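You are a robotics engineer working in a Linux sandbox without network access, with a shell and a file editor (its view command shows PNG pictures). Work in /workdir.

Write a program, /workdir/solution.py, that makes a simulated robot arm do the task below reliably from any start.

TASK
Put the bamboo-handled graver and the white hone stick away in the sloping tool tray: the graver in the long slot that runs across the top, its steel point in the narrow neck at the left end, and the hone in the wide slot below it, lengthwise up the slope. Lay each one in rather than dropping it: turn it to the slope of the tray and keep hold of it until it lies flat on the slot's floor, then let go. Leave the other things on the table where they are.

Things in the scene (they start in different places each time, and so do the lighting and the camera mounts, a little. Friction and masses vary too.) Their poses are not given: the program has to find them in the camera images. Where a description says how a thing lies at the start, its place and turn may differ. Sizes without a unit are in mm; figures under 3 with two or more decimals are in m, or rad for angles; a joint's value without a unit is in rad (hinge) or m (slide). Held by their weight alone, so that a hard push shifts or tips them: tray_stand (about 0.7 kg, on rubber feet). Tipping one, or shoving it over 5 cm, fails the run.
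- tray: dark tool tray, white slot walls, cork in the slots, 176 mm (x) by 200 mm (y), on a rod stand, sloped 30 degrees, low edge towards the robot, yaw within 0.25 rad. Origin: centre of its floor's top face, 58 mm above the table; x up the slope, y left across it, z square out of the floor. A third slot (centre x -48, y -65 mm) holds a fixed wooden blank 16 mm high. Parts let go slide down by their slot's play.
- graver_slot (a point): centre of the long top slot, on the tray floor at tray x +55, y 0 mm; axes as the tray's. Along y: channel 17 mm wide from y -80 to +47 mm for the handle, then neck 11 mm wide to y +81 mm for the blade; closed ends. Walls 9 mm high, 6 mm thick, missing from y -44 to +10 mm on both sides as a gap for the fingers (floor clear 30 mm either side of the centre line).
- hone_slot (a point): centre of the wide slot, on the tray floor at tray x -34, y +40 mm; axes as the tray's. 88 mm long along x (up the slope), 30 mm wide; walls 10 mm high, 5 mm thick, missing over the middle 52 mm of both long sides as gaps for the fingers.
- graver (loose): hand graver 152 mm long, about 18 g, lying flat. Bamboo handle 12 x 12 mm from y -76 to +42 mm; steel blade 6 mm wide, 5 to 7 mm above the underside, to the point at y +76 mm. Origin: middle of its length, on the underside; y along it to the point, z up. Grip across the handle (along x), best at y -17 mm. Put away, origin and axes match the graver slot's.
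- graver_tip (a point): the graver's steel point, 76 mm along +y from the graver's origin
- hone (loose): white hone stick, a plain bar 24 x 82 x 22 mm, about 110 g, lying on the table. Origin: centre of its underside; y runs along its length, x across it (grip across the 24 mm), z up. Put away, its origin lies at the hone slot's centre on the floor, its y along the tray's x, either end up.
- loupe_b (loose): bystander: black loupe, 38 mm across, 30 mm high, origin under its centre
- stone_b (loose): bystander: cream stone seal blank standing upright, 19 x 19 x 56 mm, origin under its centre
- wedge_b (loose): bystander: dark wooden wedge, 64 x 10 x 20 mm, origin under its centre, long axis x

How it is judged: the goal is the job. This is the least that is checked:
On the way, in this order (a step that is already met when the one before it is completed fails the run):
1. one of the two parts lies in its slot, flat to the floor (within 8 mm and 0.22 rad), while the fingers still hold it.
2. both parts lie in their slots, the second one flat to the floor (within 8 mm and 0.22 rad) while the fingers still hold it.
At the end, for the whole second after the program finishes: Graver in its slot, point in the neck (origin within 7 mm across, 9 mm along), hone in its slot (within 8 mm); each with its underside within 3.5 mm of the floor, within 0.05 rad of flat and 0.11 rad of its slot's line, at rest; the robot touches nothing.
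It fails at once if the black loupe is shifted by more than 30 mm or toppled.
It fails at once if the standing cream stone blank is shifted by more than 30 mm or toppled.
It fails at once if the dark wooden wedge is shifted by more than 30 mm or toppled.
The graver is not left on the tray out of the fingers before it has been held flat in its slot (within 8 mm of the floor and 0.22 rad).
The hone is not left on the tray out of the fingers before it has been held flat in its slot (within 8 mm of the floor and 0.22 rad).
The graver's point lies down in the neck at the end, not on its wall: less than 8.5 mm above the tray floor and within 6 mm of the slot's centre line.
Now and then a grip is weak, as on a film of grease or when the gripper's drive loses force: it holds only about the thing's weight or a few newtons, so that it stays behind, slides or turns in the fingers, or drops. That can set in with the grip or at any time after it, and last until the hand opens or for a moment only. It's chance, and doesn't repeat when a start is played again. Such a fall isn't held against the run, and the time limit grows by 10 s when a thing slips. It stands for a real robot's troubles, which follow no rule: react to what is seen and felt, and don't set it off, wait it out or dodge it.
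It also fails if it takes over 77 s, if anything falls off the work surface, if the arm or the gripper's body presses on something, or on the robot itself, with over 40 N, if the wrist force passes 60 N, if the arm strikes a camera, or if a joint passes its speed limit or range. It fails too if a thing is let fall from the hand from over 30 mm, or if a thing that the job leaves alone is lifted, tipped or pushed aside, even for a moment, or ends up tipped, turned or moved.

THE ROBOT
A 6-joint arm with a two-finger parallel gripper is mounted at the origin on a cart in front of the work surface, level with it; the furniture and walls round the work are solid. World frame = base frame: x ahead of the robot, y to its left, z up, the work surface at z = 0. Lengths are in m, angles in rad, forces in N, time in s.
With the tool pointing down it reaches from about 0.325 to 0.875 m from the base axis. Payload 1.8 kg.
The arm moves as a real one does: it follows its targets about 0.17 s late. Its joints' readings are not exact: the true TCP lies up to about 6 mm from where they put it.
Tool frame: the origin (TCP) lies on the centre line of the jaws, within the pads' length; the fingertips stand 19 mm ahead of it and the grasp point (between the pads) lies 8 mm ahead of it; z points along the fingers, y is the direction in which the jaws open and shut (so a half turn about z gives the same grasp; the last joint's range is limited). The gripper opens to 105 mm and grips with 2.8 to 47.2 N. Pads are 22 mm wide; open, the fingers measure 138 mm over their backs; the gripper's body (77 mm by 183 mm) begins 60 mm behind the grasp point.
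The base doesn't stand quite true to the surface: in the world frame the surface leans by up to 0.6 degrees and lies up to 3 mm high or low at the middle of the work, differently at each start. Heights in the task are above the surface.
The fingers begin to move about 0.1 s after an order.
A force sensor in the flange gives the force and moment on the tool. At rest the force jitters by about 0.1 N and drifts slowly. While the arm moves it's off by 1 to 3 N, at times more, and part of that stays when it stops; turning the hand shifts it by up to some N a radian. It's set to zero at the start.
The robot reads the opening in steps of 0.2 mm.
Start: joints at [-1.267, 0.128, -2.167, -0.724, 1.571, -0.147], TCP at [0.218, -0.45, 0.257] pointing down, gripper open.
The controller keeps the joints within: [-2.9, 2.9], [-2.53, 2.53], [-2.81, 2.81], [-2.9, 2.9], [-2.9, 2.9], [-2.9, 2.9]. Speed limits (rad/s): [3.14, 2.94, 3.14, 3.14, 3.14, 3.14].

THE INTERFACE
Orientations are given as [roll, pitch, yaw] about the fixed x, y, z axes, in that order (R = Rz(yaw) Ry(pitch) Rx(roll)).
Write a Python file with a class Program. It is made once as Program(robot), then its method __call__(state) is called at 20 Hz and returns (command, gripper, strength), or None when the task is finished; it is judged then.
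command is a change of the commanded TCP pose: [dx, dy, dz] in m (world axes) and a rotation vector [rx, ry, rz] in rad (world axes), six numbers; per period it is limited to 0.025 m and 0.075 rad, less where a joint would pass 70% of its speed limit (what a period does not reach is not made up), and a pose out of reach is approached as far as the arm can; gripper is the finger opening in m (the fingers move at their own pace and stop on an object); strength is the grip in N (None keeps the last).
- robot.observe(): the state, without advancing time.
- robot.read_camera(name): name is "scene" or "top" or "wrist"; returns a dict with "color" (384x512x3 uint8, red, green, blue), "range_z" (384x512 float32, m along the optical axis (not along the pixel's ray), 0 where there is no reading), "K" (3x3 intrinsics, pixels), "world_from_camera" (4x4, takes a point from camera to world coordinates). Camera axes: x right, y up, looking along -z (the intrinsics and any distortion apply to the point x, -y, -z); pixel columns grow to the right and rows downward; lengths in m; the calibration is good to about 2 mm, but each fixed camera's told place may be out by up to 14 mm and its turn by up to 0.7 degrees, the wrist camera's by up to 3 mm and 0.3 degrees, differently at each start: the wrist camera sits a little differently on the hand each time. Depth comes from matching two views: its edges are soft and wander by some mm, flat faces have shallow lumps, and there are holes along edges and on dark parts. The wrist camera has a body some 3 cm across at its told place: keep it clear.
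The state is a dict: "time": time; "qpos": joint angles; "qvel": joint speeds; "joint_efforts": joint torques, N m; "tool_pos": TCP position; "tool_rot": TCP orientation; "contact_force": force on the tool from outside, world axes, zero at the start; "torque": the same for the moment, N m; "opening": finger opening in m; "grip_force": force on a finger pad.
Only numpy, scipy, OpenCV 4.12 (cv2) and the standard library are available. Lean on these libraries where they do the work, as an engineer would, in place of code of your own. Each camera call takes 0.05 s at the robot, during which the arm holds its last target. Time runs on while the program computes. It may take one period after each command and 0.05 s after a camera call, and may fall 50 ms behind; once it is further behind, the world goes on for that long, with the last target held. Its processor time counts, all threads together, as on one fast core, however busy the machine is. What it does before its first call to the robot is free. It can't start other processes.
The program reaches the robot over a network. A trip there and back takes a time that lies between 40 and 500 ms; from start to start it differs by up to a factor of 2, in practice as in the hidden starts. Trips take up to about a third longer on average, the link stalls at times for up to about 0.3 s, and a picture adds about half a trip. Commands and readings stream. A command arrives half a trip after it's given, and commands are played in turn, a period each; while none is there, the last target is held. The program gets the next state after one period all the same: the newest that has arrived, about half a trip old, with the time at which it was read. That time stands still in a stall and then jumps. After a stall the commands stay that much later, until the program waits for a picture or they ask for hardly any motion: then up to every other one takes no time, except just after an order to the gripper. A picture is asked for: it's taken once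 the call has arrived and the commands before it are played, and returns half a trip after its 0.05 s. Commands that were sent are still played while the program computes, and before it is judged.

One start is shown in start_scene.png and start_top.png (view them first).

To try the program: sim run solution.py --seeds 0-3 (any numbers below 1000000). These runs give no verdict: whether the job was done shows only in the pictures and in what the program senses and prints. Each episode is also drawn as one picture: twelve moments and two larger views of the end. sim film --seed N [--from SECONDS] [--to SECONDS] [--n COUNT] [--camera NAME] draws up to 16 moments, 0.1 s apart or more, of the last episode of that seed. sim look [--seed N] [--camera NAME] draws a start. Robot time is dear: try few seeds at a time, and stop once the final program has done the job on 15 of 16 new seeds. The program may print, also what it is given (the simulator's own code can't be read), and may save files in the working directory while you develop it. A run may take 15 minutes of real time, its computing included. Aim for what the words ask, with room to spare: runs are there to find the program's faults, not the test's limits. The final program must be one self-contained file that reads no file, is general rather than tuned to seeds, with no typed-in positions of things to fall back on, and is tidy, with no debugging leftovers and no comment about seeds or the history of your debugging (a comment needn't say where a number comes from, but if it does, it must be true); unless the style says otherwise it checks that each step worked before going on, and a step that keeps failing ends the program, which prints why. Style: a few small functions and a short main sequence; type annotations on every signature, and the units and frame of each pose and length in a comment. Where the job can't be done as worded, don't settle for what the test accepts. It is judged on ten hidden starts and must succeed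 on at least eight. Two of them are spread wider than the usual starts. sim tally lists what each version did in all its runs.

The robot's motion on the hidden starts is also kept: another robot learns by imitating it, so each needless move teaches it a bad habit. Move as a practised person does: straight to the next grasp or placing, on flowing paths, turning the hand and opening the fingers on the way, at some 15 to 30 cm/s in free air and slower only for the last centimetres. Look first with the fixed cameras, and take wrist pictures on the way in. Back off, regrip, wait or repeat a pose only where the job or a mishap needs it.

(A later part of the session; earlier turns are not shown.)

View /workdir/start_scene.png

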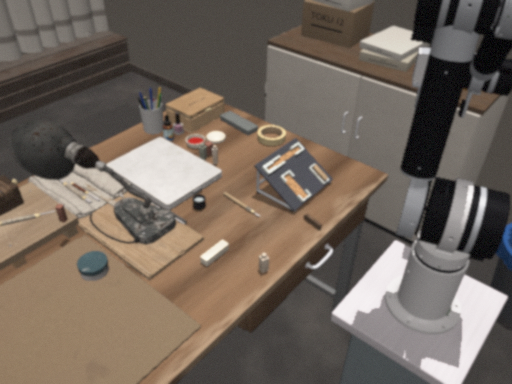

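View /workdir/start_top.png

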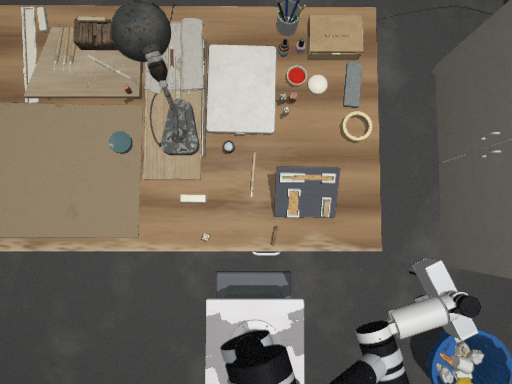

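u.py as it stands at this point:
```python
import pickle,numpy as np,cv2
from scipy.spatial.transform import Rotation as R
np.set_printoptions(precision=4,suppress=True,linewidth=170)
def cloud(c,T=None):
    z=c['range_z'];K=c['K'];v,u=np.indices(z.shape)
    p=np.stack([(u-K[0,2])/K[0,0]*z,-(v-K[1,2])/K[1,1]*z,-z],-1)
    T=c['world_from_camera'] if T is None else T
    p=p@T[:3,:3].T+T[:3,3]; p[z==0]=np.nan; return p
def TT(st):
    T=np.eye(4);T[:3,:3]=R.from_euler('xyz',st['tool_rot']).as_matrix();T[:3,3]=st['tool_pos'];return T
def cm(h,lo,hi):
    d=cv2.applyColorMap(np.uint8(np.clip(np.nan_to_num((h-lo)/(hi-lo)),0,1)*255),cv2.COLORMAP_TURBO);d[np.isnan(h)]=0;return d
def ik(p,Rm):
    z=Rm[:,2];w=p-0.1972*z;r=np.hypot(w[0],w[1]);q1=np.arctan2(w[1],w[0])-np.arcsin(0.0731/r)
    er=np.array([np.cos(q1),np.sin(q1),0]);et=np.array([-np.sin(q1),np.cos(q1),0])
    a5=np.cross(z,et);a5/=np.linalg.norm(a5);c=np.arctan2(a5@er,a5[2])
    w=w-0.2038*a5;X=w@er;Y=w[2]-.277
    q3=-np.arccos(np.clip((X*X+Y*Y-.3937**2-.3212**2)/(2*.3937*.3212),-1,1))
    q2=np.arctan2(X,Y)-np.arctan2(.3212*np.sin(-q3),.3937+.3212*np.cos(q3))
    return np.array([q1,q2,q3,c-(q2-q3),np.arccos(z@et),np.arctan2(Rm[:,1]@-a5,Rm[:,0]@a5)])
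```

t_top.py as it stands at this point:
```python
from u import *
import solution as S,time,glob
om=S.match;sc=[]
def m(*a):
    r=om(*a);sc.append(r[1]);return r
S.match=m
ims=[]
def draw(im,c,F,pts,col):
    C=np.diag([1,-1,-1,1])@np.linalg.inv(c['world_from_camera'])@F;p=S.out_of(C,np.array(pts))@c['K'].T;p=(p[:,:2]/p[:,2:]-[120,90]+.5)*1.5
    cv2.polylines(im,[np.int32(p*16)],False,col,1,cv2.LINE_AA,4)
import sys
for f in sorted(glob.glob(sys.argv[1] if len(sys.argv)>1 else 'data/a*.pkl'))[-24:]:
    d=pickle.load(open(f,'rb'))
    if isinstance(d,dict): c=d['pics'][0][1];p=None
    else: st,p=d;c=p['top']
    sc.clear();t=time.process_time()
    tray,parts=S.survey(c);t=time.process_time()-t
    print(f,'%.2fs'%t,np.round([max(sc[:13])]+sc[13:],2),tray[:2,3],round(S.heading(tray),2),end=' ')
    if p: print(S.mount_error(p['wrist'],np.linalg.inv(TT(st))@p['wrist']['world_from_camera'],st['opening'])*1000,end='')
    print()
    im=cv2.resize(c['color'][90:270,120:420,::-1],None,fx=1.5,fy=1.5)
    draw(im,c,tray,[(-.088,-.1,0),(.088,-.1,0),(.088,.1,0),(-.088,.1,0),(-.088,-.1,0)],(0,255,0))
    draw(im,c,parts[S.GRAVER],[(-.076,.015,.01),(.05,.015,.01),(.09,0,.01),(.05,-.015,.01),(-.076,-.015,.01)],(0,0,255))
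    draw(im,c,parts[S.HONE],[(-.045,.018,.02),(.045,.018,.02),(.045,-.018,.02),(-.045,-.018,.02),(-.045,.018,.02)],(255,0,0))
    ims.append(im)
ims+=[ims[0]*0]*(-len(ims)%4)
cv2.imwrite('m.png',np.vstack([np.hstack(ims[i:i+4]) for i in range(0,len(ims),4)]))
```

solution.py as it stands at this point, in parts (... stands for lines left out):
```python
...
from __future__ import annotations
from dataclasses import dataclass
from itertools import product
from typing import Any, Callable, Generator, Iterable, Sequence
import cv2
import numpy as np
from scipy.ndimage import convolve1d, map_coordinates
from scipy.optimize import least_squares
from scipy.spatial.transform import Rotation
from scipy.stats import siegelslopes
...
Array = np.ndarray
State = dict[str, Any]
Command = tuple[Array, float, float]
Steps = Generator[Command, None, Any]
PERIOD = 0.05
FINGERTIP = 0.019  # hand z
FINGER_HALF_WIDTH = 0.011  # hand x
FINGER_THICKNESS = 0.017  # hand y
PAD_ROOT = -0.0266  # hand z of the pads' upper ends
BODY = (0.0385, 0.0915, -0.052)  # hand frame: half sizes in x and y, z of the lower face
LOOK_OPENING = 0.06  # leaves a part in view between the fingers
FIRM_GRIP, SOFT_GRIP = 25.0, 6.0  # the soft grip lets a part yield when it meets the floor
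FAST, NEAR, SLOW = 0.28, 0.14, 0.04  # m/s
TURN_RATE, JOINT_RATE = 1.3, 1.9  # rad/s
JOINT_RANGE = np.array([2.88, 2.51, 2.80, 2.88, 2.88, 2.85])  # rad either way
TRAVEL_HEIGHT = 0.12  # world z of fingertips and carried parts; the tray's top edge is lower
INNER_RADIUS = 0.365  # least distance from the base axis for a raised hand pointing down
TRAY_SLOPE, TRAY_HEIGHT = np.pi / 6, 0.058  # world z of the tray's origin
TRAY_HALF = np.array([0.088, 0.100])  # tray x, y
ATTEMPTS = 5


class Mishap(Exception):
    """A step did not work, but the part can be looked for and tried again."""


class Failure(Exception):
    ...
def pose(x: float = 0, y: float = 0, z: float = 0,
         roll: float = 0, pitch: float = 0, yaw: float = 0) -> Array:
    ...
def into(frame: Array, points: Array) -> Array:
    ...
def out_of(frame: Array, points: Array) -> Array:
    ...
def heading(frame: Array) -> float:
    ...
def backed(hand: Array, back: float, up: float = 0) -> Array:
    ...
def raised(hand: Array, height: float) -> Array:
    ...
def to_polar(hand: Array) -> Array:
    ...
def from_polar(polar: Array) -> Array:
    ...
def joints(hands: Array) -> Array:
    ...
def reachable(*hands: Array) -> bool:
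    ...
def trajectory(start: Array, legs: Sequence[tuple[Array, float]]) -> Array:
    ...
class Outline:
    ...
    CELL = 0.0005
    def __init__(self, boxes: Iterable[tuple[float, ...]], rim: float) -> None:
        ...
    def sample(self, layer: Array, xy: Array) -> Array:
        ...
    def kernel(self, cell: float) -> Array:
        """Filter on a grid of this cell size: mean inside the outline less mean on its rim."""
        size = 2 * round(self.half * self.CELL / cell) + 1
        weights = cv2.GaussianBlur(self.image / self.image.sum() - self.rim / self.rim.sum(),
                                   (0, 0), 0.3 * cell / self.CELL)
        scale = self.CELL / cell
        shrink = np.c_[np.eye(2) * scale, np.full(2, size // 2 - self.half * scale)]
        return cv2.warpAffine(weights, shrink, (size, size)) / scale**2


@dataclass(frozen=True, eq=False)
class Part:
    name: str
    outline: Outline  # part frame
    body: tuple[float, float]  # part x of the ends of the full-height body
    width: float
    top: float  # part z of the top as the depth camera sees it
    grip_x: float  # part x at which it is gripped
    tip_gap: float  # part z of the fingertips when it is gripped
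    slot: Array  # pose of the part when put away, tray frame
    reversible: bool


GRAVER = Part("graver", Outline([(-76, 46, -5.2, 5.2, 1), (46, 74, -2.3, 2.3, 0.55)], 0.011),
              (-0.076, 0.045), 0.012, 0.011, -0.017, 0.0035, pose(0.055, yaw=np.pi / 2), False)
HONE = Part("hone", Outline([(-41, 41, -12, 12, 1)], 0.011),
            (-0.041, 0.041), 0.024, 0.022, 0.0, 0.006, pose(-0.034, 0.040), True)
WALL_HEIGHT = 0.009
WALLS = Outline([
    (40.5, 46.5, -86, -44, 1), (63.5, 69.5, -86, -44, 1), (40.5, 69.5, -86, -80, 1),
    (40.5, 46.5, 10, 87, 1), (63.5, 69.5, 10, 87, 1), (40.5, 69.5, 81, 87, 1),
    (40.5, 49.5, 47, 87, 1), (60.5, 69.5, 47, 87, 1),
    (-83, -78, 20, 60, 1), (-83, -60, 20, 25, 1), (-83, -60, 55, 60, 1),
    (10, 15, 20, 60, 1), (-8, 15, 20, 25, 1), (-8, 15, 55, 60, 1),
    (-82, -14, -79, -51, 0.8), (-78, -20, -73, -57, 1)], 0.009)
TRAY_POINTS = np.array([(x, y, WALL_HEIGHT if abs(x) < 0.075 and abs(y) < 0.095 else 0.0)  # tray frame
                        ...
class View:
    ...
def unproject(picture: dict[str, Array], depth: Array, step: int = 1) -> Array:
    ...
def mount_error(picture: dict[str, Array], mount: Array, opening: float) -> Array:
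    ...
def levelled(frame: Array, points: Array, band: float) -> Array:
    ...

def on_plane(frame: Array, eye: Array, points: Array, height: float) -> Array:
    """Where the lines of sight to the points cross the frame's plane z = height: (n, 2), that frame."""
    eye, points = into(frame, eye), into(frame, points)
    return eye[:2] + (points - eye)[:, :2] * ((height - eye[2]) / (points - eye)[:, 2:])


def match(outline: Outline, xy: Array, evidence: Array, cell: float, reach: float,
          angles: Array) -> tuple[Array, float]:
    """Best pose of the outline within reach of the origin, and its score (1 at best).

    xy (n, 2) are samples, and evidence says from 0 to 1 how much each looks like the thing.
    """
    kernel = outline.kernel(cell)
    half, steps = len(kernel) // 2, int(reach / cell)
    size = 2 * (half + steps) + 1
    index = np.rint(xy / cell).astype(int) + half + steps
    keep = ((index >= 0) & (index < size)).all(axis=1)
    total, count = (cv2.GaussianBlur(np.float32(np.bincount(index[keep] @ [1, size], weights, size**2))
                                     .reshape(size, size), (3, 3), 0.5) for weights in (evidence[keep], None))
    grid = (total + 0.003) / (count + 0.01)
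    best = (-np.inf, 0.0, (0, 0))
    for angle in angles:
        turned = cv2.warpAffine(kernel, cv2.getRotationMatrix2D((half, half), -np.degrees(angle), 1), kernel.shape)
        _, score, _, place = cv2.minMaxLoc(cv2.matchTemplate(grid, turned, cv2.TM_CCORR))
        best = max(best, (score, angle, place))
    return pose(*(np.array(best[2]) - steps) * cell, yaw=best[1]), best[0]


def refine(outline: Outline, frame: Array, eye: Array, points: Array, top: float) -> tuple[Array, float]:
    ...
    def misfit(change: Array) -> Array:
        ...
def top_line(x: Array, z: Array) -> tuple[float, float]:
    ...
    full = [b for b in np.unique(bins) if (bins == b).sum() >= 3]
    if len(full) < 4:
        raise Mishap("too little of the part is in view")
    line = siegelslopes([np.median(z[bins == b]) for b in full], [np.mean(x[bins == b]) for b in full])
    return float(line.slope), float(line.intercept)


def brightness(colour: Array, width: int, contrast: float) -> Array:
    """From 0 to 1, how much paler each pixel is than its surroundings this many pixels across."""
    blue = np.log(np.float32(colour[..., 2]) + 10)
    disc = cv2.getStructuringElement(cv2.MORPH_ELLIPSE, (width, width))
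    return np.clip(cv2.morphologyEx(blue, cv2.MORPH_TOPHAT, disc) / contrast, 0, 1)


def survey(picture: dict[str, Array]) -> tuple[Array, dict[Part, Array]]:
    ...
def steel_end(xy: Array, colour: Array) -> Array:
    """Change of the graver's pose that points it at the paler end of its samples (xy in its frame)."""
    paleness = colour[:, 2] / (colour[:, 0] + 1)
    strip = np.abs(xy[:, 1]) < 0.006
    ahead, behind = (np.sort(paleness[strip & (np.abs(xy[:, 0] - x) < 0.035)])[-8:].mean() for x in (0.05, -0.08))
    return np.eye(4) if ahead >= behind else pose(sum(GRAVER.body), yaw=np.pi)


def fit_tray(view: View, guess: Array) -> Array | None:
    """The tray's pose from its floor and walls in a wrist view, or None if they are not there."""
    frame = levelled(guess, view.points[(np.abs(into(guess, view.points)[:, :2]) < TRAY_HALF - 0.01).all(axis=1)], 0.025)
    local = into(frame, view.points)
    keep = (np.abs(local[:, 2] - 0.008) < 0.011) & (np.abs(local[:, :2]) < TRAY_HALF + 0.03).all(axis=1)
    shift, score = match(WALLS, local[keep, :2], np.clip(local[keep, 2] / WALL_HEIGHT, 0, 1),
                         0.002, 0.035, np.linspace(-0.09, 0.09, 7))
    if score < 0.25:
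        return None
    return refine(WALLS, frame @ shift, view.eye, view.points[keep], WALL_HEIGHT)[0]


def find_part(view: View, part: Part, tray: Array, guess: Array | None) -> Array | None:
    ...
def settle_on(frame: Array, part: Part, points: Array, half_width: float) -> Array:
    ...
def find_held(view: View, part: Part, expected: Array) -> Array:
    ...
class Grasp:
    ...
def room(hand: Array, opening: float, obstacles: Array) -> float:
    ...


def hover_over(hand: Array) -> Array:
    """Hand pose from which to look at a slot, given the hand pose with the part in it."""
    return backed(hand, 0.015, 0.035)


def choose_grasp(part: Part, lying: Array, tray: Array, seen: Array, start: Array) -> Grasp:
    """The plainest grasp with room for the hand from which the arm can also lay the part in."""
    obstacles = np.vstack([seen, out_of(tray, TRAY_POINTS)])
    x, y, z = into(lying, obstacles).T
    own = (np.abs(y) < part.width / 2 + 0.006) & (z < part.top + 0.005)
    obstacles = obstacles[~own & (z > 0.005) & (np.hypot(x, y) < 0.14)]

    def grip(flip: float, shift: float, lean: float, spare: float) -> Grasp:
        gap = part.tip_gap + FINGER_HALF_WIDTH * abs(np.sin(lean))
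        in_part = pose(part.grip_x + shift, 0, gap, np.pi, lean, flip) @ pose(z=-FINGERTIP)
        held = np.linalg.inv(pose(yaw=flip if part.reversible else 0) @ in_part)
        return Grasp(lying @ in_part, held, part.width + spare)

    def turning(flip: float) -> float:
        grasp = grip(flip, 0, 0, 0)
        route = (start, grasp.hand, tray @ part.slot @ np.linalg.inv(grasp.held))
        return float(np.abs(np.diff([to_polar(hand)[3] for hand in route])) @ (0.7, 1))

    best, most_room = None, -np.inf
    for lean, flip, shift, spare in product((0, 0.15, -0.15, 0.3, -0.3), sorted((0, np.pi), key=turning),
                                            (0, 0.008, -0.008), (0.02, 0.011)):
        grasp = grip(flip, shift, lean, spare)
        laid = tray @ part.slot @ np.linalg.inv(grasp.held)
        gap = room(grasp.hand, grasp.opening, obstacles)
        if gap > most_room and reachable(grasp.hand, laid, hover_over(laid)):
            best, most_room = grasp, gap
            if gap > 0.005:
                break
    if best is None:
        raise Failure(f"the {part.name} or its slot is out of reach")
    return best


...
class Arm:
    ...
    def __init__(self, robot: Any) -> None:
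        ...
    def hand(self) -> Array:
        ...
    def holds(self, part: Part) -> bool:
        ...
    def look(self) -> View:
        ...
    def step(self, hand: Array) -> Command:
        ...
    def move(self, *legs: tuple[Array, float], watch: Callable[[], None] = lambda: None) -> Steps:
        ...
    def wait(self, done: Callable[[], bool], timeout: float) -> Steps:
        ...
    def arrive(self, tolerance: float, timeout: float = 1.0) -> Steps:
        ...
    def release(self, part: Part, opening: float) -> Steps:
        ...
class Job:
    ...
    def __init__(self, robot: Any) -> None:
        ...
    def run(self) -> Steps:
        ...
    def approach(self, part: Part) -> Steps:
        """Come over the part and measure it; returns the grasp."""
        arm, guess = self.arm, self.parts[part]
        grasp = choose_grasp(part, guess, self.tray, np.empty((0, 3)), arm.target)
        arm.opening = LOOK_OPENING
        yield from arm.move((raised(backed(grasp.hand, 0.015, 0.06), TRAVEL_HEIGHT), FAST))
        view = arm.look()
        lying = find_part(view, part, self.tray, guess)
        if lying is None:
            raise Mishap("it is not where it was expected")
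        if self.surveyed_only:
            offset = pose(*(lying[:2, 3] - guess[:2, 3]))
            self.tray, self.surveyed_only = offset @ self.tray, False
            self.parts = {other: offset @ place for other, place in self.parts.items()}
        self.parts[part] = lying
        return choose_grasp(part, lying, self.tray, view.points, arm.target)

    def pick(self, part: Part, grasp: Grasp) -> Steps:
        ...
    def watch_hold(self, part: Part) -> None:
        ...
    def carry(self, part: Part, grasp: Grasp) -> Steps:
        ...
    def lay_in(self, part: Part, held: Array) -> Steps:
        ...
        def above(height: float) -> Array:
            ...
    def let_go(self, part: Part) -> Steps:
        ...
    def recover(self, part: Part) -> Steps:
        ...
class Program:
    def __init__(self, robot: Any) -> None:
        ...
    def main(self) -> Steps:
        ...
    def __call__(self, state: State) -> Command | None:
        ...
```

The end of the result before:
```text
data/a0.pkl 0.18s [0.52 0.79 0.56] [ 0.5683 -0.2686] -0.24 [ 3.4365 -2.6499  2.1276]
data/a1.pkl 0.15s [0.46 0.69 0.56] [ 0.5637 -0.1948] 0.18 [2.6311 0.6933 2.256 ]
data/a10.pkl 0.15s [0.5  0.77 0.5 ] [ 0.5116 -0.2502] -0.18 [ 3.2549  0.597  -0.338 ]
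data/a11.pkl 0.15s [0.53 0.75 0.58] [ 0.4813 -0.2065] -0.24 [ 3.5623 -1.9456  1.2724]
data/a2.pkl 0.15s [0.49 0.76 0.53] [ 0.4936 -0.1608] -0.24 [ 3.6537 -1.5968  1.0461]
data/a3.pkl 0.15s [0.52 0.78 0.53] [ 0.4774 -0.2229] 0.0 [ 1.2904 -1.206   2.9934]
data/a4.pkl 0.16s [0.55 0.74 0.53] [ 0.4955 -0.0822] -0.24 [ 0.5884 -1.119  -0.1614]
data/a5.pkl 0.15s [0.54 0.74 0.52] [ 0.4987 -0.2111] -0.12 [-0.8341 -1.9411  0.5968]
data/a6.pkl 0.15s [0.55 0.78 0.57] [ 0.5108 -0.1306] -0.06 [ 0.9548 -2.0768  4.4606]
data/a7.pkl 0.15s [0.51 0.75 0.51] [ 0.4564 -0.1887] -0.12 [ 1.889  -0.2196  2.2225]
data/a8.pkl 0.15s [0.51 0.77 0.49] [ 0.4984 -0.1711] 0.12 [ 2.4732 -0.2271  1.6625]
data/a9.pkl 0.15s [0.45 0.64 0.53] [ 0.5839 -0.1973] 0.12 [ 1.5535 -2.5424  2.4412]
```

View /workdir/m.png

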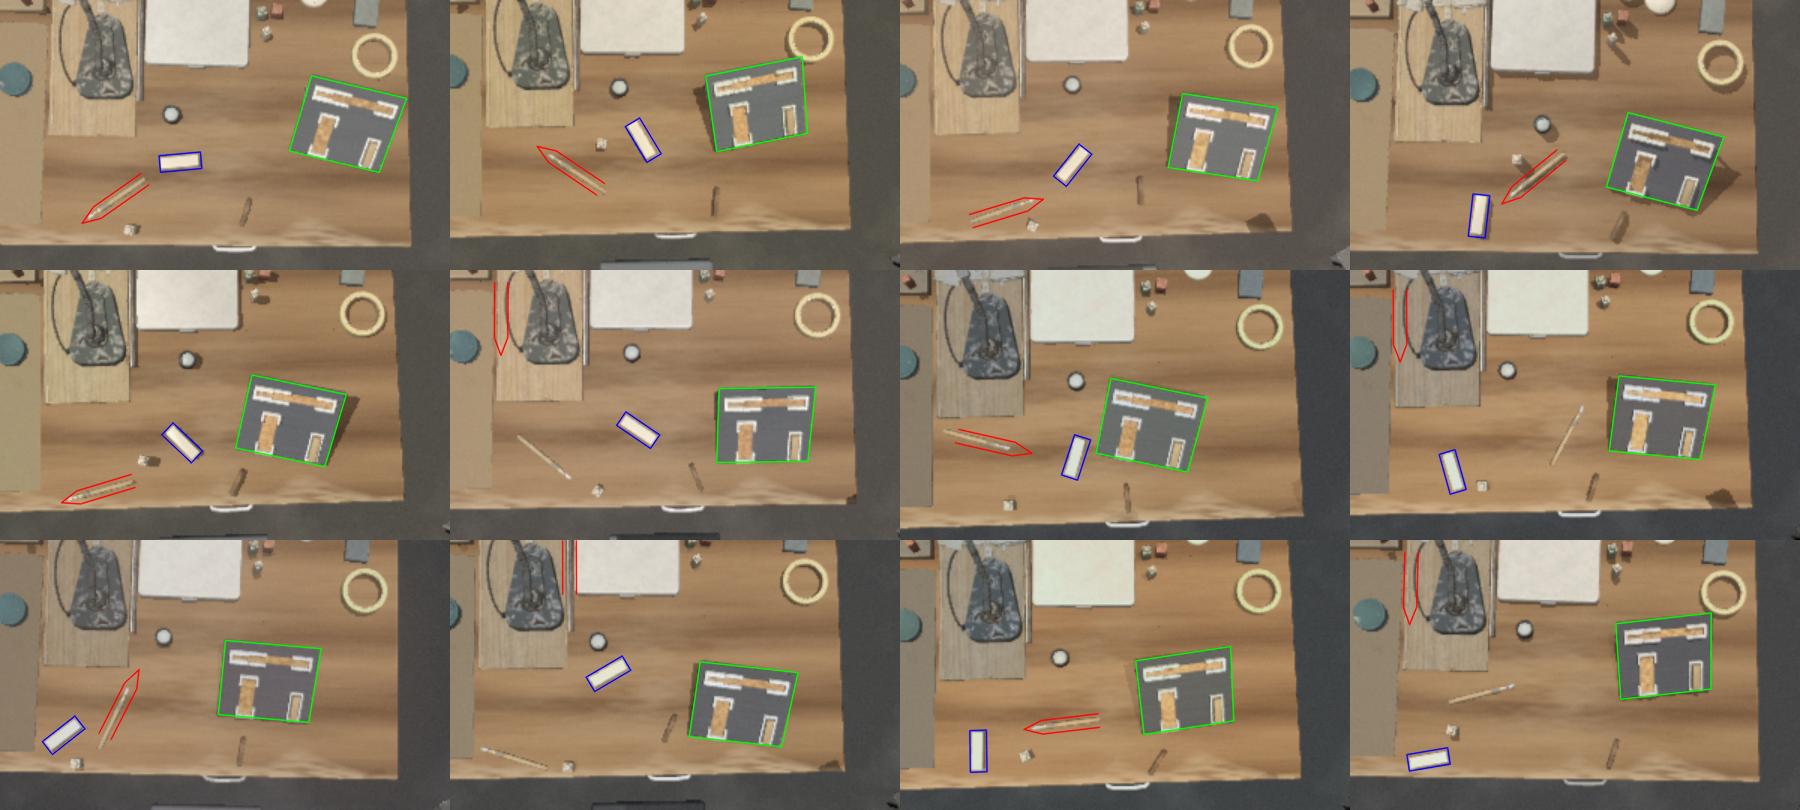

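```bash
cd /workdir; cat > v.py <<'E'
from u import *
import solution as S
rows=[]
for i in (3,7,9,11):
    st,p=pickle.load(open(f'data/a{i}.pkl','rb'));c=p['top']
    P=S.out_of(c['world_from_camera'],S.unproject(c,cv2.medianBlur(c['range_z'],5)))
    work=(np.abs(P-[.55,0,0])<(.27,.55,.15)).all(2)
    t=S.levelled(np.eye(4),P[work],.04);h=S.into(t,P)[...,2]
    f=lambda a:cv2.resize(a[50:260,80:400],None,fx=2,fy=2,interpolation=0)
    e=S.brightness(c['color'],7,.25)*work
    rows.append(np.hstack([f(c['color'][...,::-1]),f(cm(h,-.01,.03)),f(np.uint8(np.dstack([e]*3)*255))]))
cv2.imwrite('m.png',np.vstack(rows))
E
python3 v.py
```

View /workdir/m.png

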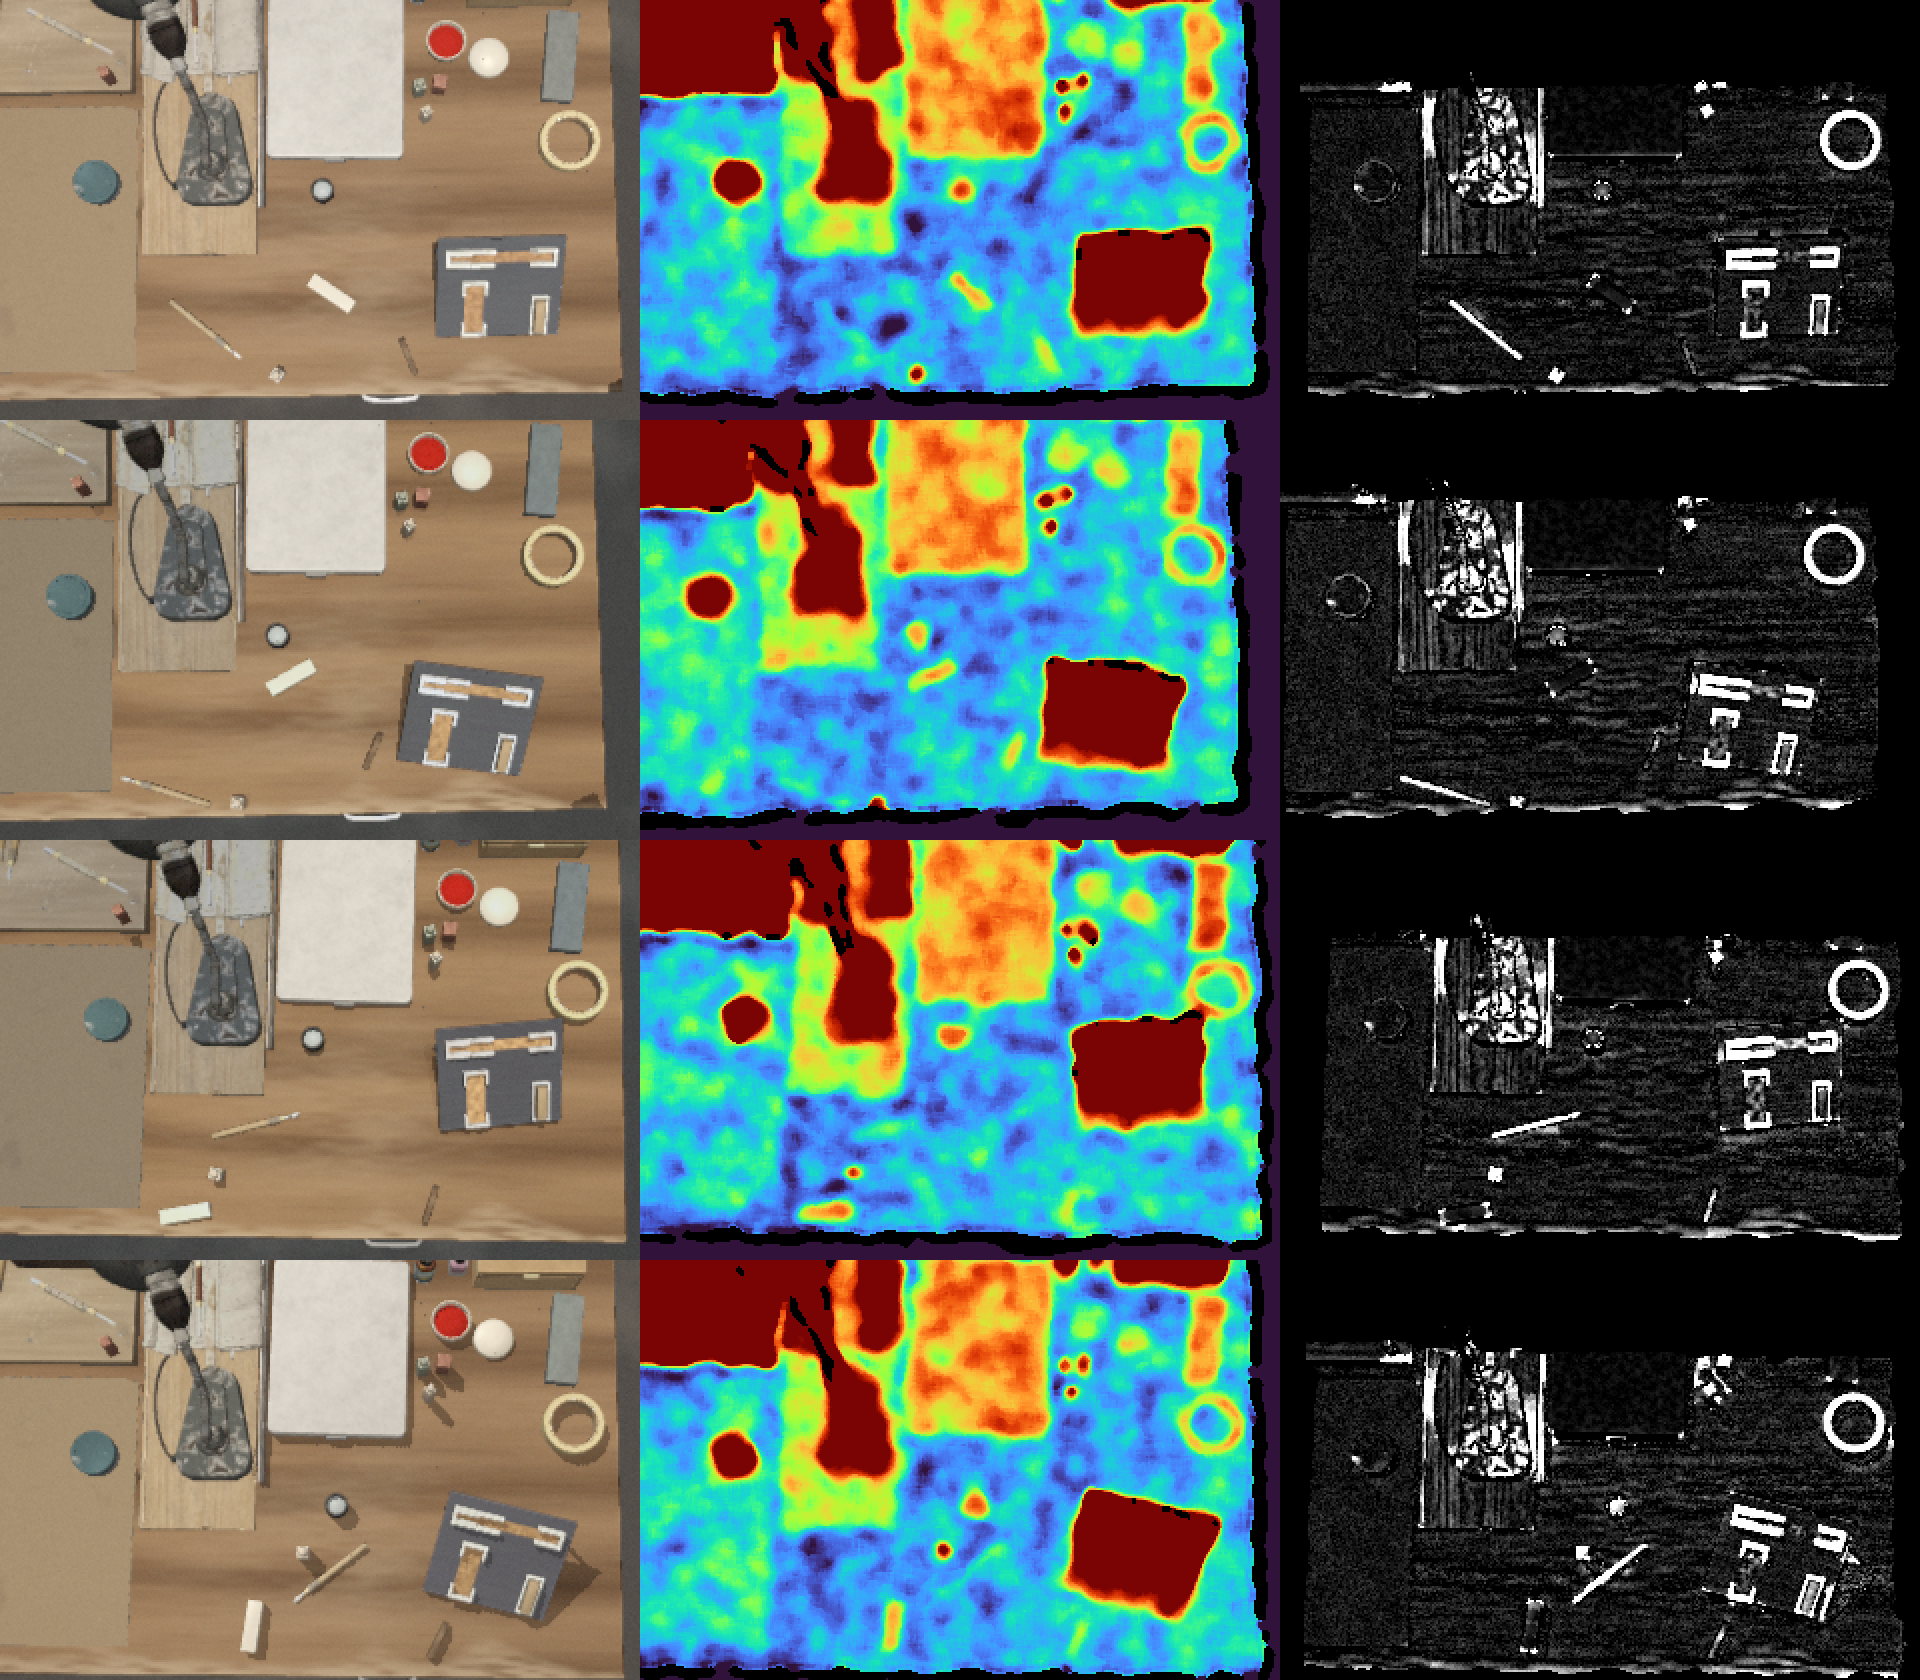

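```bash
cd /workdir; python3 - <<'E'
s=open('solution.py').read()
a=s.index("def brightness"); b=s.index("def fit_tray")
s=s[:a]+'''def disc(width: int) -> Array:
    return cv2.getStructuringElement(cv2.MORPH_ELLIPSE, (width, width))


def brightness(colour: Array, width: int, contrast: float) -> Array:
    """From 0 to 1, how much paler each pixel is than its surroundings this many pixels across."""
    blue = np.log(np.float32(colour[..., 2]) + 10)
    return np.clip(cv2.morphologyEx(blue, cv2.MORPH_TOPHAT, disc(width)) / contrast, 0, 1)


def survey(picture: dict[str, Array]) -> tuple[Array, dict[Part, Array]]:
    """Rough poses of the tray and of the parts from a picture by the top camera."""
    camera, colour = picture["world_from_camera"], picture["color"]
    eye = camera[:3, 3]
    sights = out_of(camera, unproject(picture, np.ones_like(picture["range_z"])))
    points = out_of(camera, unproject(picture, cv2.medianBlur(picture["range_z"], 5)))
    work = (np.abs(points - WORK_CENTRE) < WORK_HALF).all(axis=2)
    height = np.float32(np.nan_to_num(into(levelled(np.eye(4), points[work], 0.04), points)[..., 2]))

    pixel = eye[2] / picture["K"][0, 0]  # m on the table
    slope = np.hypot(*np.gradient(cv2.blur(height, (7, 7)))) / pixel
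    sloped = work & (np.abs(slope - np.tan(TRAY_SLOPE)) < 0.25) & (height > 0.015)
    column, row = cv2.minMaxLoc(cv2.GaussianBlur(np.float32(sloped), (0, 0), 0.05 / pixel))[3]
    tray = survey_tray(eye, sights[work], brightness(colour, 7, 0.5)[work], sights[row, column])

    furniture = cv2.dilate(cv2.morphologyEx(np.uint8(height > 0.008), cv2.MORPH_OPEN, disc(15)), disc(9))
    bare = (furniture == 0)[work]
    parts = {}
    for part, evidence in ((HONE, brightness(colour, 13, 0.7)), (GRAVER, brightness(colour, 7, 0.35))):
        xy = on_plane(pose(*WORK_CENTRE), eye, sights[work], part.top)
        found, score = match(part.outline, xy, evidence[work] * bare, 0.003, WORK_HALF[:2],
                             np.arange(0, np.pi, np.pi / 45))
        if score < 0.25:
            raise Failure(f"the top camera does not show the {part.name}")
        local = (xy - found[:2, 3]) @ found[:2, :2]
        bare &= part.outline.sample(part.outline.distance, local) > 0.008
        if not part.reversible:
            found = found @ steel_end(local, np.float32(colour[work]))
        parts[part] = pose(*WORK_CENTRE) @ found
    return tray, parts


def survey_tray(eye: Array, sights: Array, paleness: Array, middle: Array) -> Array:
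    """The tray's pose from its white walls; sights and middle are world points on lines of sight."""
    def tray_at(sight: Array, yaw: float) -> Array:
        x, y = on_plane(np.eye(4), eye, sight[None], TRAY_HEIGHT)[0]
        return pose(x, y, TRAY_HEIGHT, pitch=-TRAY_SLOPE, yaw=yaw)

    fits = []
    for yaw in np.linspace(-0.4, 0.4, 17):
        frame = tray_at(middle, yaw)
        shift, score = match(WALLS, on_plane(frame, eye, sights, WALL_HEIGHT), paleness, 0.003, 0.06, [0.0])
        fits.append((score, tray_at((frame @ shift)[:3, 3], yaw)))
    score, tray = max(fits, key=lambda fit: fit[0])
    if score < 0.2:
        raise Failure("the top camera does not show the tray")
    return tray


def steel_end(xy: Array, colour: Array) -> Array:
    """Change of the graver's pose that points it at the greyer end of its samples (xy in its frame)."""
    greyness = colour[:, 2] / (colour[:, 0] + 1)
    strip = np.abs(xy[:, 1]) < 0.006
    ahead, behind = (np.sort(greyness[strip & (np.abs(xy[:, 0] - x) < 0.04)])[-12:].mean() for x in (0.04, -0.07))
    return np.eye(4) if ahead >= behind else pose(sum(GRAVER.body), yaw=np.pi)


'''+s[b:]
s=s.replace("ATTEMPTS = 5","WORK_CENTRE, WORK_HALF = np.array([0.53, 0, 0]), np.array([0.27, 0.55, 0.15])  # box searched, world\nATTEMPTS = 5")
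s=s.replace("cell: float, reach: float,\n          angles: Array)","cell: float, reach: float | Array,\n          angles: Iterable[float])")
s=s.replace('''    half, steps = len(kernel) // 2, int(reach / cell)
    size = 2 * (half + steps) + 1
''','''    half, steps = len(kernel) // 2, np.full(2, reach / cell).astype(int)
    size = 2 * (half + steps) + 1
''').replace('''    total, count = (cv2.GaussianBlur(np.float32(np.bincount(index[keep] @ [1, size], weights, size**2))
                                     .reshape(size, size), (3, 3), 0.5) for weights in (evidence[keep], None))
''','''    cells = index[keep] @ [1, size[0]]
    total, count = (cv2.GaussianBlur(np.float32(np.bincount(cells, weights, size.prod())).reshape(size[::-1]),
                                     (3, 3), 0.4) for weights in (evidence[keep], None))
''')
open('solution.py','w').write(s)
s=open('t_top.py').read()
s=s.replace("r=om(*a);sc.append(r[1]);return r","""r=om(*a);sc.append(r[1])
    if a[0] is not S.WALLS:
        l=(a[1]-r[0][:2,3])@r[0][:2,:2];sc.append(om(a[0],a[1],a[2]*(a[0].sample(a[0].distance,l)>.008),*a[3:])[1])
    return r""").replace("13]","17]").replace("[13:","[17:")
open('t_top.py','w').write(s)
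E
python3 t_top.py; cp m.png m2.png
python3 - <<'E'
# colour-only looks: borrow the depth of a recorded start, with its loose things flattened and only parts tested
from u import *
import solution as S
st,p=pickle.load(open('data/a3.pkl','rb'));c=p['top'];eye=c['world_from_camera'][:3,3]
si=S.out_of(c['world_from_camera'],S.unproject(c,np.ones((384,512),'f4')))
for i in range(7,32):
    col=cv2.imread(f'pics/look_{i}.png')[...,::-1]
    w=np.zeros((384,512),bool);w[140:256,145:300]=1
    ok=np.ones((384,512));ok[:178,:205]=0
    xy=S.on_plane(S.pose(*S.WORK_CENTRE),eye,si[w],.01);b=ok[w];out=[]
    for part,e in ((S.HONE,S.brightness(col,13,.7)),(S.GRAVER,S.brightness(col,7,.35))):
        for k in range(2 if part is S.GRAVER else 1):
            f,s=S.match(part.outline,xy,e[w]*b,.003,S.WORK_HALF[:2],np.arange(0,np.pi,np.pi/45));out.append(round(s,2))
            b=b*(part.outline.sample(part.outline.distance,(xy-f[:2,3])@f[:2,:2])>.008)
    print(i,out,end='; ')
E
```

View /workdir/m2.png

```text
data/a0.pkl 0.24s [0.55 0.83 0.29 0.57 0.3 ] [ 0.5709 -0.2696] -0.25 [ 3.4365 -2.6499  2.1276]
data/a1.pkl 0.23s [0.45 0.73 0.36 0.6  0.4 ] [ 0.5634 -0.1949] 0.15 [2.6311 0.6933 2.256 ]
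data/a10.pkl 0.22s [0.51 0.8  0.31 0.52 0.28] [ 0.5113 -0.2501] -0.2 [ 3.2549  0.597  -0.338 ]
data/a11.pkl 0.23s [0.53 0.79 0.34 0.61 0.3 ] [ 0.4805 -0.2094] -0.25 [ 3.5623 -1.9456  1.2724]
data/a2.pkl 0.22s [0.55 0.79 0.31 0.54 0.3 ] [ 0.4938 -0.1607] -0.2 [ 3.6537 -1.5968  1.0461]
data/a3.pkl 0.23s [0.53 0.82 0.32 0.52 0.31] [ 0.4774 -0.2229] 0.0 [ 1.2904 -1.206   2.9934]
data/a4.pkl 0.23s [0.57 0.8  0.31 0.6  0.31] [ 0.4958 -0.0822] -0.2 [ 0.5884 -1.119  -0.1614]
data/a5.pkl 0.22s [0.55 0.81 0.39 0.49 0.34] [ 0.4987 -0.2114] -0.15 [-0.8341 -1.9411  0.5968]
data/a6.pkl 0.23s [0.55 0.81 0.31 0.6  0.29] [ 0.5108 -0.1306] -0.05 [ 0.9548 -2.0768  4.4606]
data/a7.pkl 0.22s [0.56 0.78 0.32 0.46 0.31] [ 0.4561 -0.1888] -0.15 [ 1.889  -0.2196  2.2225]
data/a8.pkl 0.22s [0.53 0.83 0.32 0.54 0.39] [ 0.4984 -0.1712] 0.1 [ 2.4732 -0.2271  1.6625]
data/a9.pkl 0.21s [0.52 0.7  0.32 0.54 0.41] [ 0.5843 -0.2003] 0.1 [ 1.5535 -2.5424  2.4412]
7 [0.83, 0.59, 0.43]; 8 [0.78, 0.59, 0.4]; 9 [0.75, 0.46, 0.4]; 10 [0.83, 0.54, 0.4]; 11 [0.76, 0.53, 0.41]; 12 [0.82, 0.64, 0.36]; 13 [0.77, 0.43, 0.35]; 14 [0.76, 0.54, 0.34]; 15 [0.76, 0.54, 0.42]; 16 [0.82, 0.6, 0.3]; 17 [0.81, 0.62, 0.33]; 18 [0.79, 0.54, 0.39]; 19 [0.77, 0.6, 0.36]; 20 [0.77, 0.68, 0.36]; 21 [0.82, 0.51, 0.43]; 22 [0.77, 0.6, 0.43]; 23 [0.79, 0.62, 0.45]; 24 [0.76, 0.48, 0.28]; 25 [0.83, 0.49, 0.44]; 26 [0.8, 0.58, 0.37]; 27 [0.8, 0.56, 0.39]; 28 [0.83, 0.58, 0.3]; 29 [0.82, 0.56, 0.38]; 30 [0.76, 0.59, 0.43]; 31 [0.8, 0.58, 0.37];
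```

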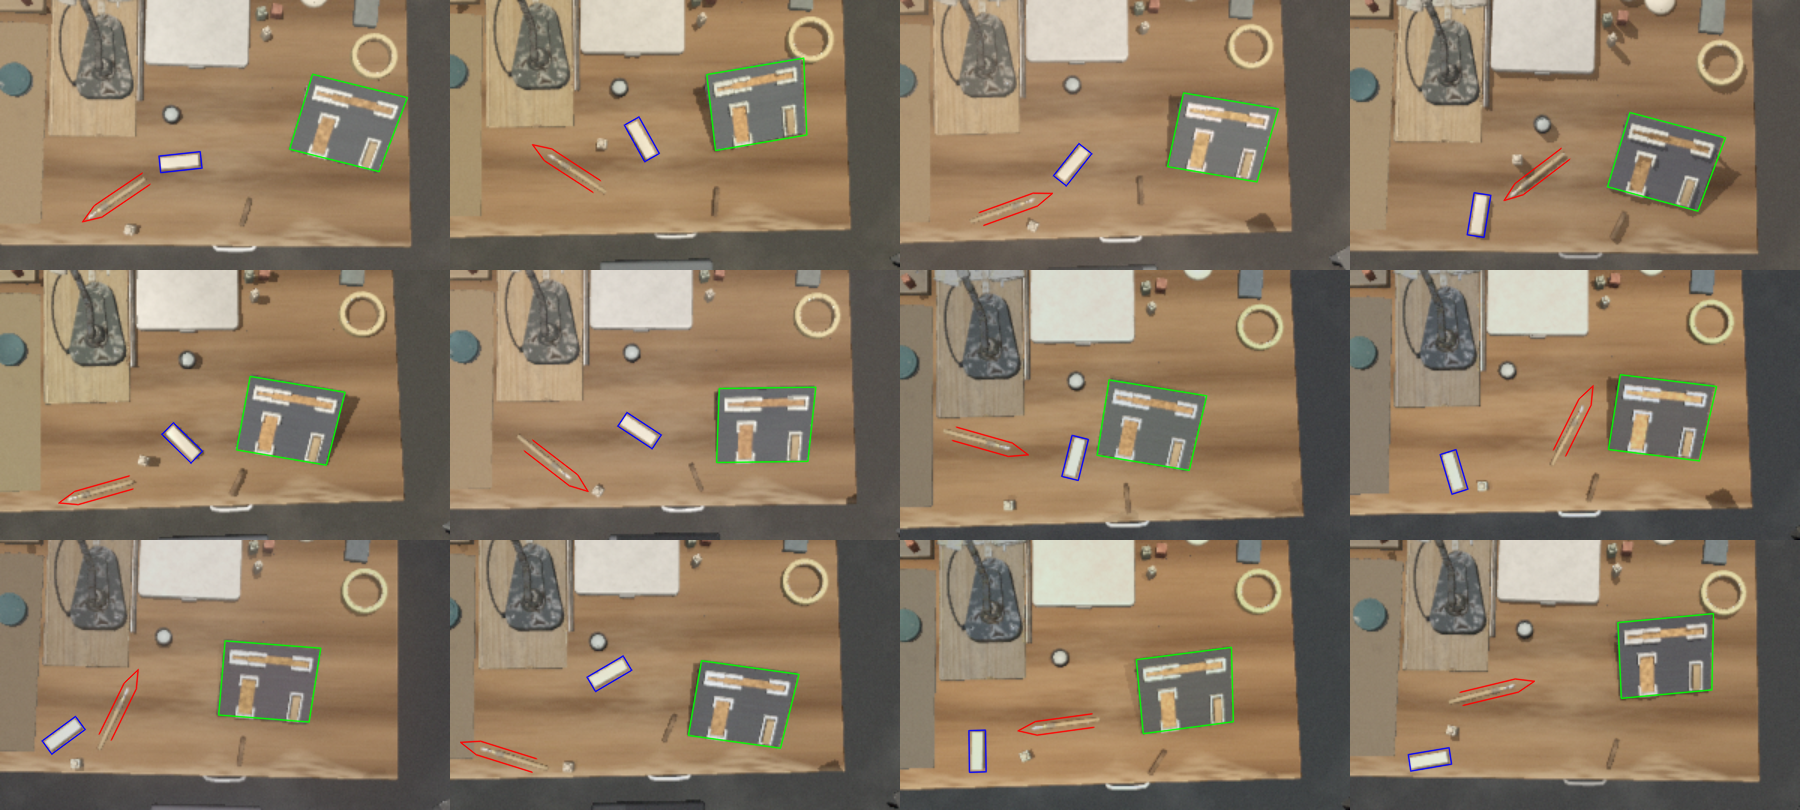

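```bash
cd /workdir; python3 - <<'E'
s=open('solution.py').read()
s=s.replace('''    for part, evidence in ((HONE, brightness(colour, 13, 0.7)), (GRAVER, brightness(colour, 7, 0.35))):
        xy = on_plane(pose(*WORK_CENTRE), eye, sights[work], part.top)
        found, score = match(part.outline, xy, evidence[work] * bare, 0.003, WORK_HALF[:2],
                             np.arange(0, np.pi, np.pi / 45))
''','''    for part, outline, width, contrast in ((HONE, HONE.outline, 13, 0.7), (GRAVER, GRAVER_STREAK, 7, 0.3)):
        xy = on_plane(pose(*WORK_CENTRE), eye, sights[work], part.top)
        evidence = brightness(colour, work, width, contrast) * bare
        found, score = match(outline, xy, evidence, 0.003, WORK_HALF[:2], np.arange(0, np.pi, np.pi / 60))
''').replace("bare &= part.outline.sample(part.outline.distance, local)","bare &= outline.sample(outline.distance, local)")
s=s.replace("brightness(colour, 7, 0.5)[work]","brightness(colour, work, 7, 0.5)")
s=s.replace('''def brightness(colour: Array, width: int, contrast: float) -> Array:
    """From 0 to 1, how much paler each pixel is than its surroundings this many pixels across."""
    blue = np.log(np.float32(colour[..., 2]) + 10)
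    return np.clip(cv2.morphologyEx(blue, cv2.MORPH_TOPHAT, disc(width)) / contrast, 0, 1)
''','''def brightness(colour: Array, mask: Array, width: int, contrast: float) -> Array:
    """From 0 to 1, how much paler each masked pixel is than those within this many pixels."""
    blue = np.log(np.float32(np.where(mask, colour[..., 2], 255)) + 10)
    return np.clip(cv2.morphologyEx(blue, cv2.MORPH_TOPHAT, disc(width))[mask] / contrast, 0, 1)
''')
s=s.replace("WALL_HEIGHT = 0.009","GRAVER_STREAK = Outline([(-76, 76, -4.5, 4.5, 1)], 0.012)  # all the top camera makes of it\nWALL_HEIGHT = 0.009")
s=s.replace("for x in (0.04, -0.07))\n    return np.eye(4) if ahead >= behind else pose(sum(GRAVER.body), yaw=np.pi)","for x in (0.045, -0.045))\n    return pose(yaw=0 if ahead >= behind else np.pi)")
open('solution.py','w').write(s)
E
python3 t_top.py | cut -c1-60
cat > harness.txt <<'E'

# ---- development harness
import pickle as _pk, os as _os, time as _tm
np.set_printoptions(precision=1,suppress=True,linewidth=170)
_L={'pics':[],'log':[],'ev':[]}
def _six(T): return np.r_[T[:3,3]*1000,np.degrees(Rotation.from_matrix(T[:3,:3]).as_euler('xyz'))]
def _wrap(name):
    f=globals()[name]
    def g(*a,**k):
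        t=_tm.process_time(); r=f(*a,**k); t=_tm.process_time()-t
        now=_L['log'][-1][0]['time'] if _L['log'] else 0
        _L['ev'].append((name,now,len(_L['pics'])-1,[getattr(x,'name',x) for x in a if isinstance(x,Part) or (isinstance(x,np.ndarray) and x.shape==(4,4)) or x is None],r if isinstance(r,np.ndarray) else None))
        if name=='choose_grasp': d=f'{_six(r.held)} open {r.opening*1000:.0f} yaw {to_polar(r.hand)[3]:.2f}' if len(a[3]) else None
        elif r is None: d='None'
        elif name=='find_held': d=f'in expected {_six(np.linalg.inv(a[2])@r)}'
        elif name=='fit_tray': d=f'{_six(r)} vs guess {_six(np.linalg.inv(a[1])@r)}'
        else: d=f'{a[1].name} {_six(r)} vs guess {None if a[3] is None else _six(np.linalg.inv(a[3])@r)}'
        if d: print(f'{now:5.1f} {name} {t*1000:.0f}ms {d}')
        return r
    globals()[name]=g
for _n in ('find_part','fit_tray','find_held','choose_grasp'): _wrap(_n)
def _mark(name):
    f=getattr(Job,name)
    def g(self,*a,**k):
        _L['phase']=name
        return (yield from f(self,*a,**k))
    setattr(Job,name,g)
for _n in ('approach','pick','carry','lay_in','let_go','recover'): _mark(_n)
class _Rob:
    def __init__(s,r): s.r=r
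    def observe(s): return s.r.observe()
    def read_camera(s,n):
        c=s.r.read_camera(n); _L['pics'].append((n,c)); return c
_P=Program
def _fault(p,st,c): return c
class Program(_P):
    def __init__(s,robot): super().__init__(_Rob(robot))
    def __call__(s,st):
        try: c=super().__call__(st)
        except Exception:
            import traceback; print(traceback.format_exc()); c=None
        if s.job: _L['log'].append((st,s.job.arm.target.copy(),_L.get('phase'),s.job.arm.opening,s.job.arm.strength))
        if c is None:
            if s.job: _L['mount']=(s.job.arm.told_mount,s.job.arm.mount)
            n=f'data/r{int(_tm.time()*10)%10**7}_{_os.getpid()}.pkl'; _pk.dump(_L,open(n,'wb')); print(n)
            return None
        return _fault(s,st,c)
E
cat > go.sh <<'E'
cat solution.py harness.txt $2 > dev.py; sim run dev.py --seeds $1
E
bash go.sh 1,3 || bash go.sh 1
```

```text
data/a0.pkl 0.25s [0.55 0.83 0.31 0.63 0.26] [ 0.5709 -0.269
data/a1.pkl 0.26s [0.45 0.73 0.36 0.62 0.35] [ 0.5634 -0.194
data/a10.pkl 0.25s [0.51 0.8  0.31 0.6  0.24] [ 0.5113 -0.25
data/a11.pkl 0.26s [0.53 0.8  0.34 0.66 0.27] [ 0.4805 -0.20
data/a2.pkl 0.25s [0.55 0.8  0.31 0.6  0.28] [ 0.4938 -0.160
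data/a3.pkl 0.26s [0.53 0.82 0.32 0.62 0.29] [ 0.4774 -0.222
data/a4.pkl 0.26s [0.57 0.8  0.32 0.64 0.26] [ 0.4958 -0.082
data/a5.pkl 0.26s [0.55 0.81 0.39 0.55 0.36] [ 0.4987 -0.211
data/a6.pkl 0.25s [0.55 0.82 0.31 0.65 0.27] [ 0.5108 -0.130
data/a7.pkl 0.25s [0.56 0.78 0.32 0.54 0.28] [ 0.4561 -0.188
data/a8.pkl 0.26s [0.53 0.84 0.32 0.58 0.33] [ 0.4984 -0.171
data/a9.pkl 0.25s [0.52 0.81 0.33 0.6  0.26] [ 0.5843 -0.200
seed 1: ran (20.2 s, 0.17 s of it while the program computed)
  peaks (forces smoothed over 0.04 s; joint_speed as a share of its limit): {'wrist_N': 11.47, 'joint_speed': 0.4}
  printed:
      3.5 find_part 36ms graver [436.5 175.5  -3.1   0.6  -0.   56.5] vs guess [ -6.7 -14.5  -3.1   0.6  -0.   -0.5]
      3.5 choose_grasp 0ms [-17.    0.   22.5 180.    0.  180. ] open 32 yaw -2.16
      7.7 fit_tray 32ms [ 573.1 -210.5   54.1    0.2  -29.4   10.6] vs guess [-1.2 -2.2 -3.8  1.2  0.6  1.8]
      7.7 find_held 4ms in expected [ 1.2 -0.  -0.8  0.  -0.5 -0. ]
     10.4 find_part 32ms graver [ 626.5 -266.2   85.4   29.5   -3.4  -82.2] vs guess [-64.6   2.8   6.8   0.1  -4.5 179.2]
    graver [[-1.  -0.   0.1 -0.1]
     [ 0.  -1.   0.   0. ]
     [ 0.1  0.   1.   0. ]
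     [ 0.   0.   0.   1. ]]
     12.4 find_part 24ms hone [505.6  35.6  -3.4   0.5   0.7  29.6] vs guess [-3.4 -0.2 -3.4  0.5  0.7 -0.4]
     12.4 choose_grasp 4ms [   0.   -0.   25. -180.    0.    0.] open 44 yaw 0.52
     16.0 fit_tray 34ms [ 574.  -209.6   54.7    0.2  -29.4   10.6] vs guess [ 1.2  0.7  0.   0.   0.1 -0. ]
     16.0 find_held 0ms in expected [ 0.4 -0.  -7.9 -0.  -0.7  0. ]
     18.6 find_part 20ms hone [ 535.8 -177.8   37.     0.2  -29.2   10.5] vs guess [-2.3 -1.7 -0.   0.   0.1 -0.1]
    hone [[ 1.  0.  0. -0.]
     [-0.  1. -0. -0.]
     [-0.  0.  1. -0.]
     [ 0.  0.  0.  1.]]
    data/r2149167_1719.pkl
seed 3: ran (10.15 s, 0.16 s of it while the program computed)
  peaks (forces smoothed over 0.04 s; joint_speed as a share of its limit): {'wrist_N': 3.37, 'joint_speed': 0.3}
  printed:
      3.8 find_part 32ms graver [ 413.7  267.7   -5.8    0.    -0.5 -129.1] vs guess [-8.4 -9.8 -5.8  0.  -0.5 -0.1]
      3.8 choose_grasp 4ms [-17.    0.   22.5 180.    0.  180. ] open 32 yaw 0.89
      8.5 fit_tray 16ms None
    graver: the slot is not in view
    Stopped: no recovery.
    data/r2149092_1718.pkl
seed 1 drawn, picture: /workdir/pics/film_16_1.png
seed 3 drawn, picture: /workdir/pics/film_16_3.png
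2 run
```

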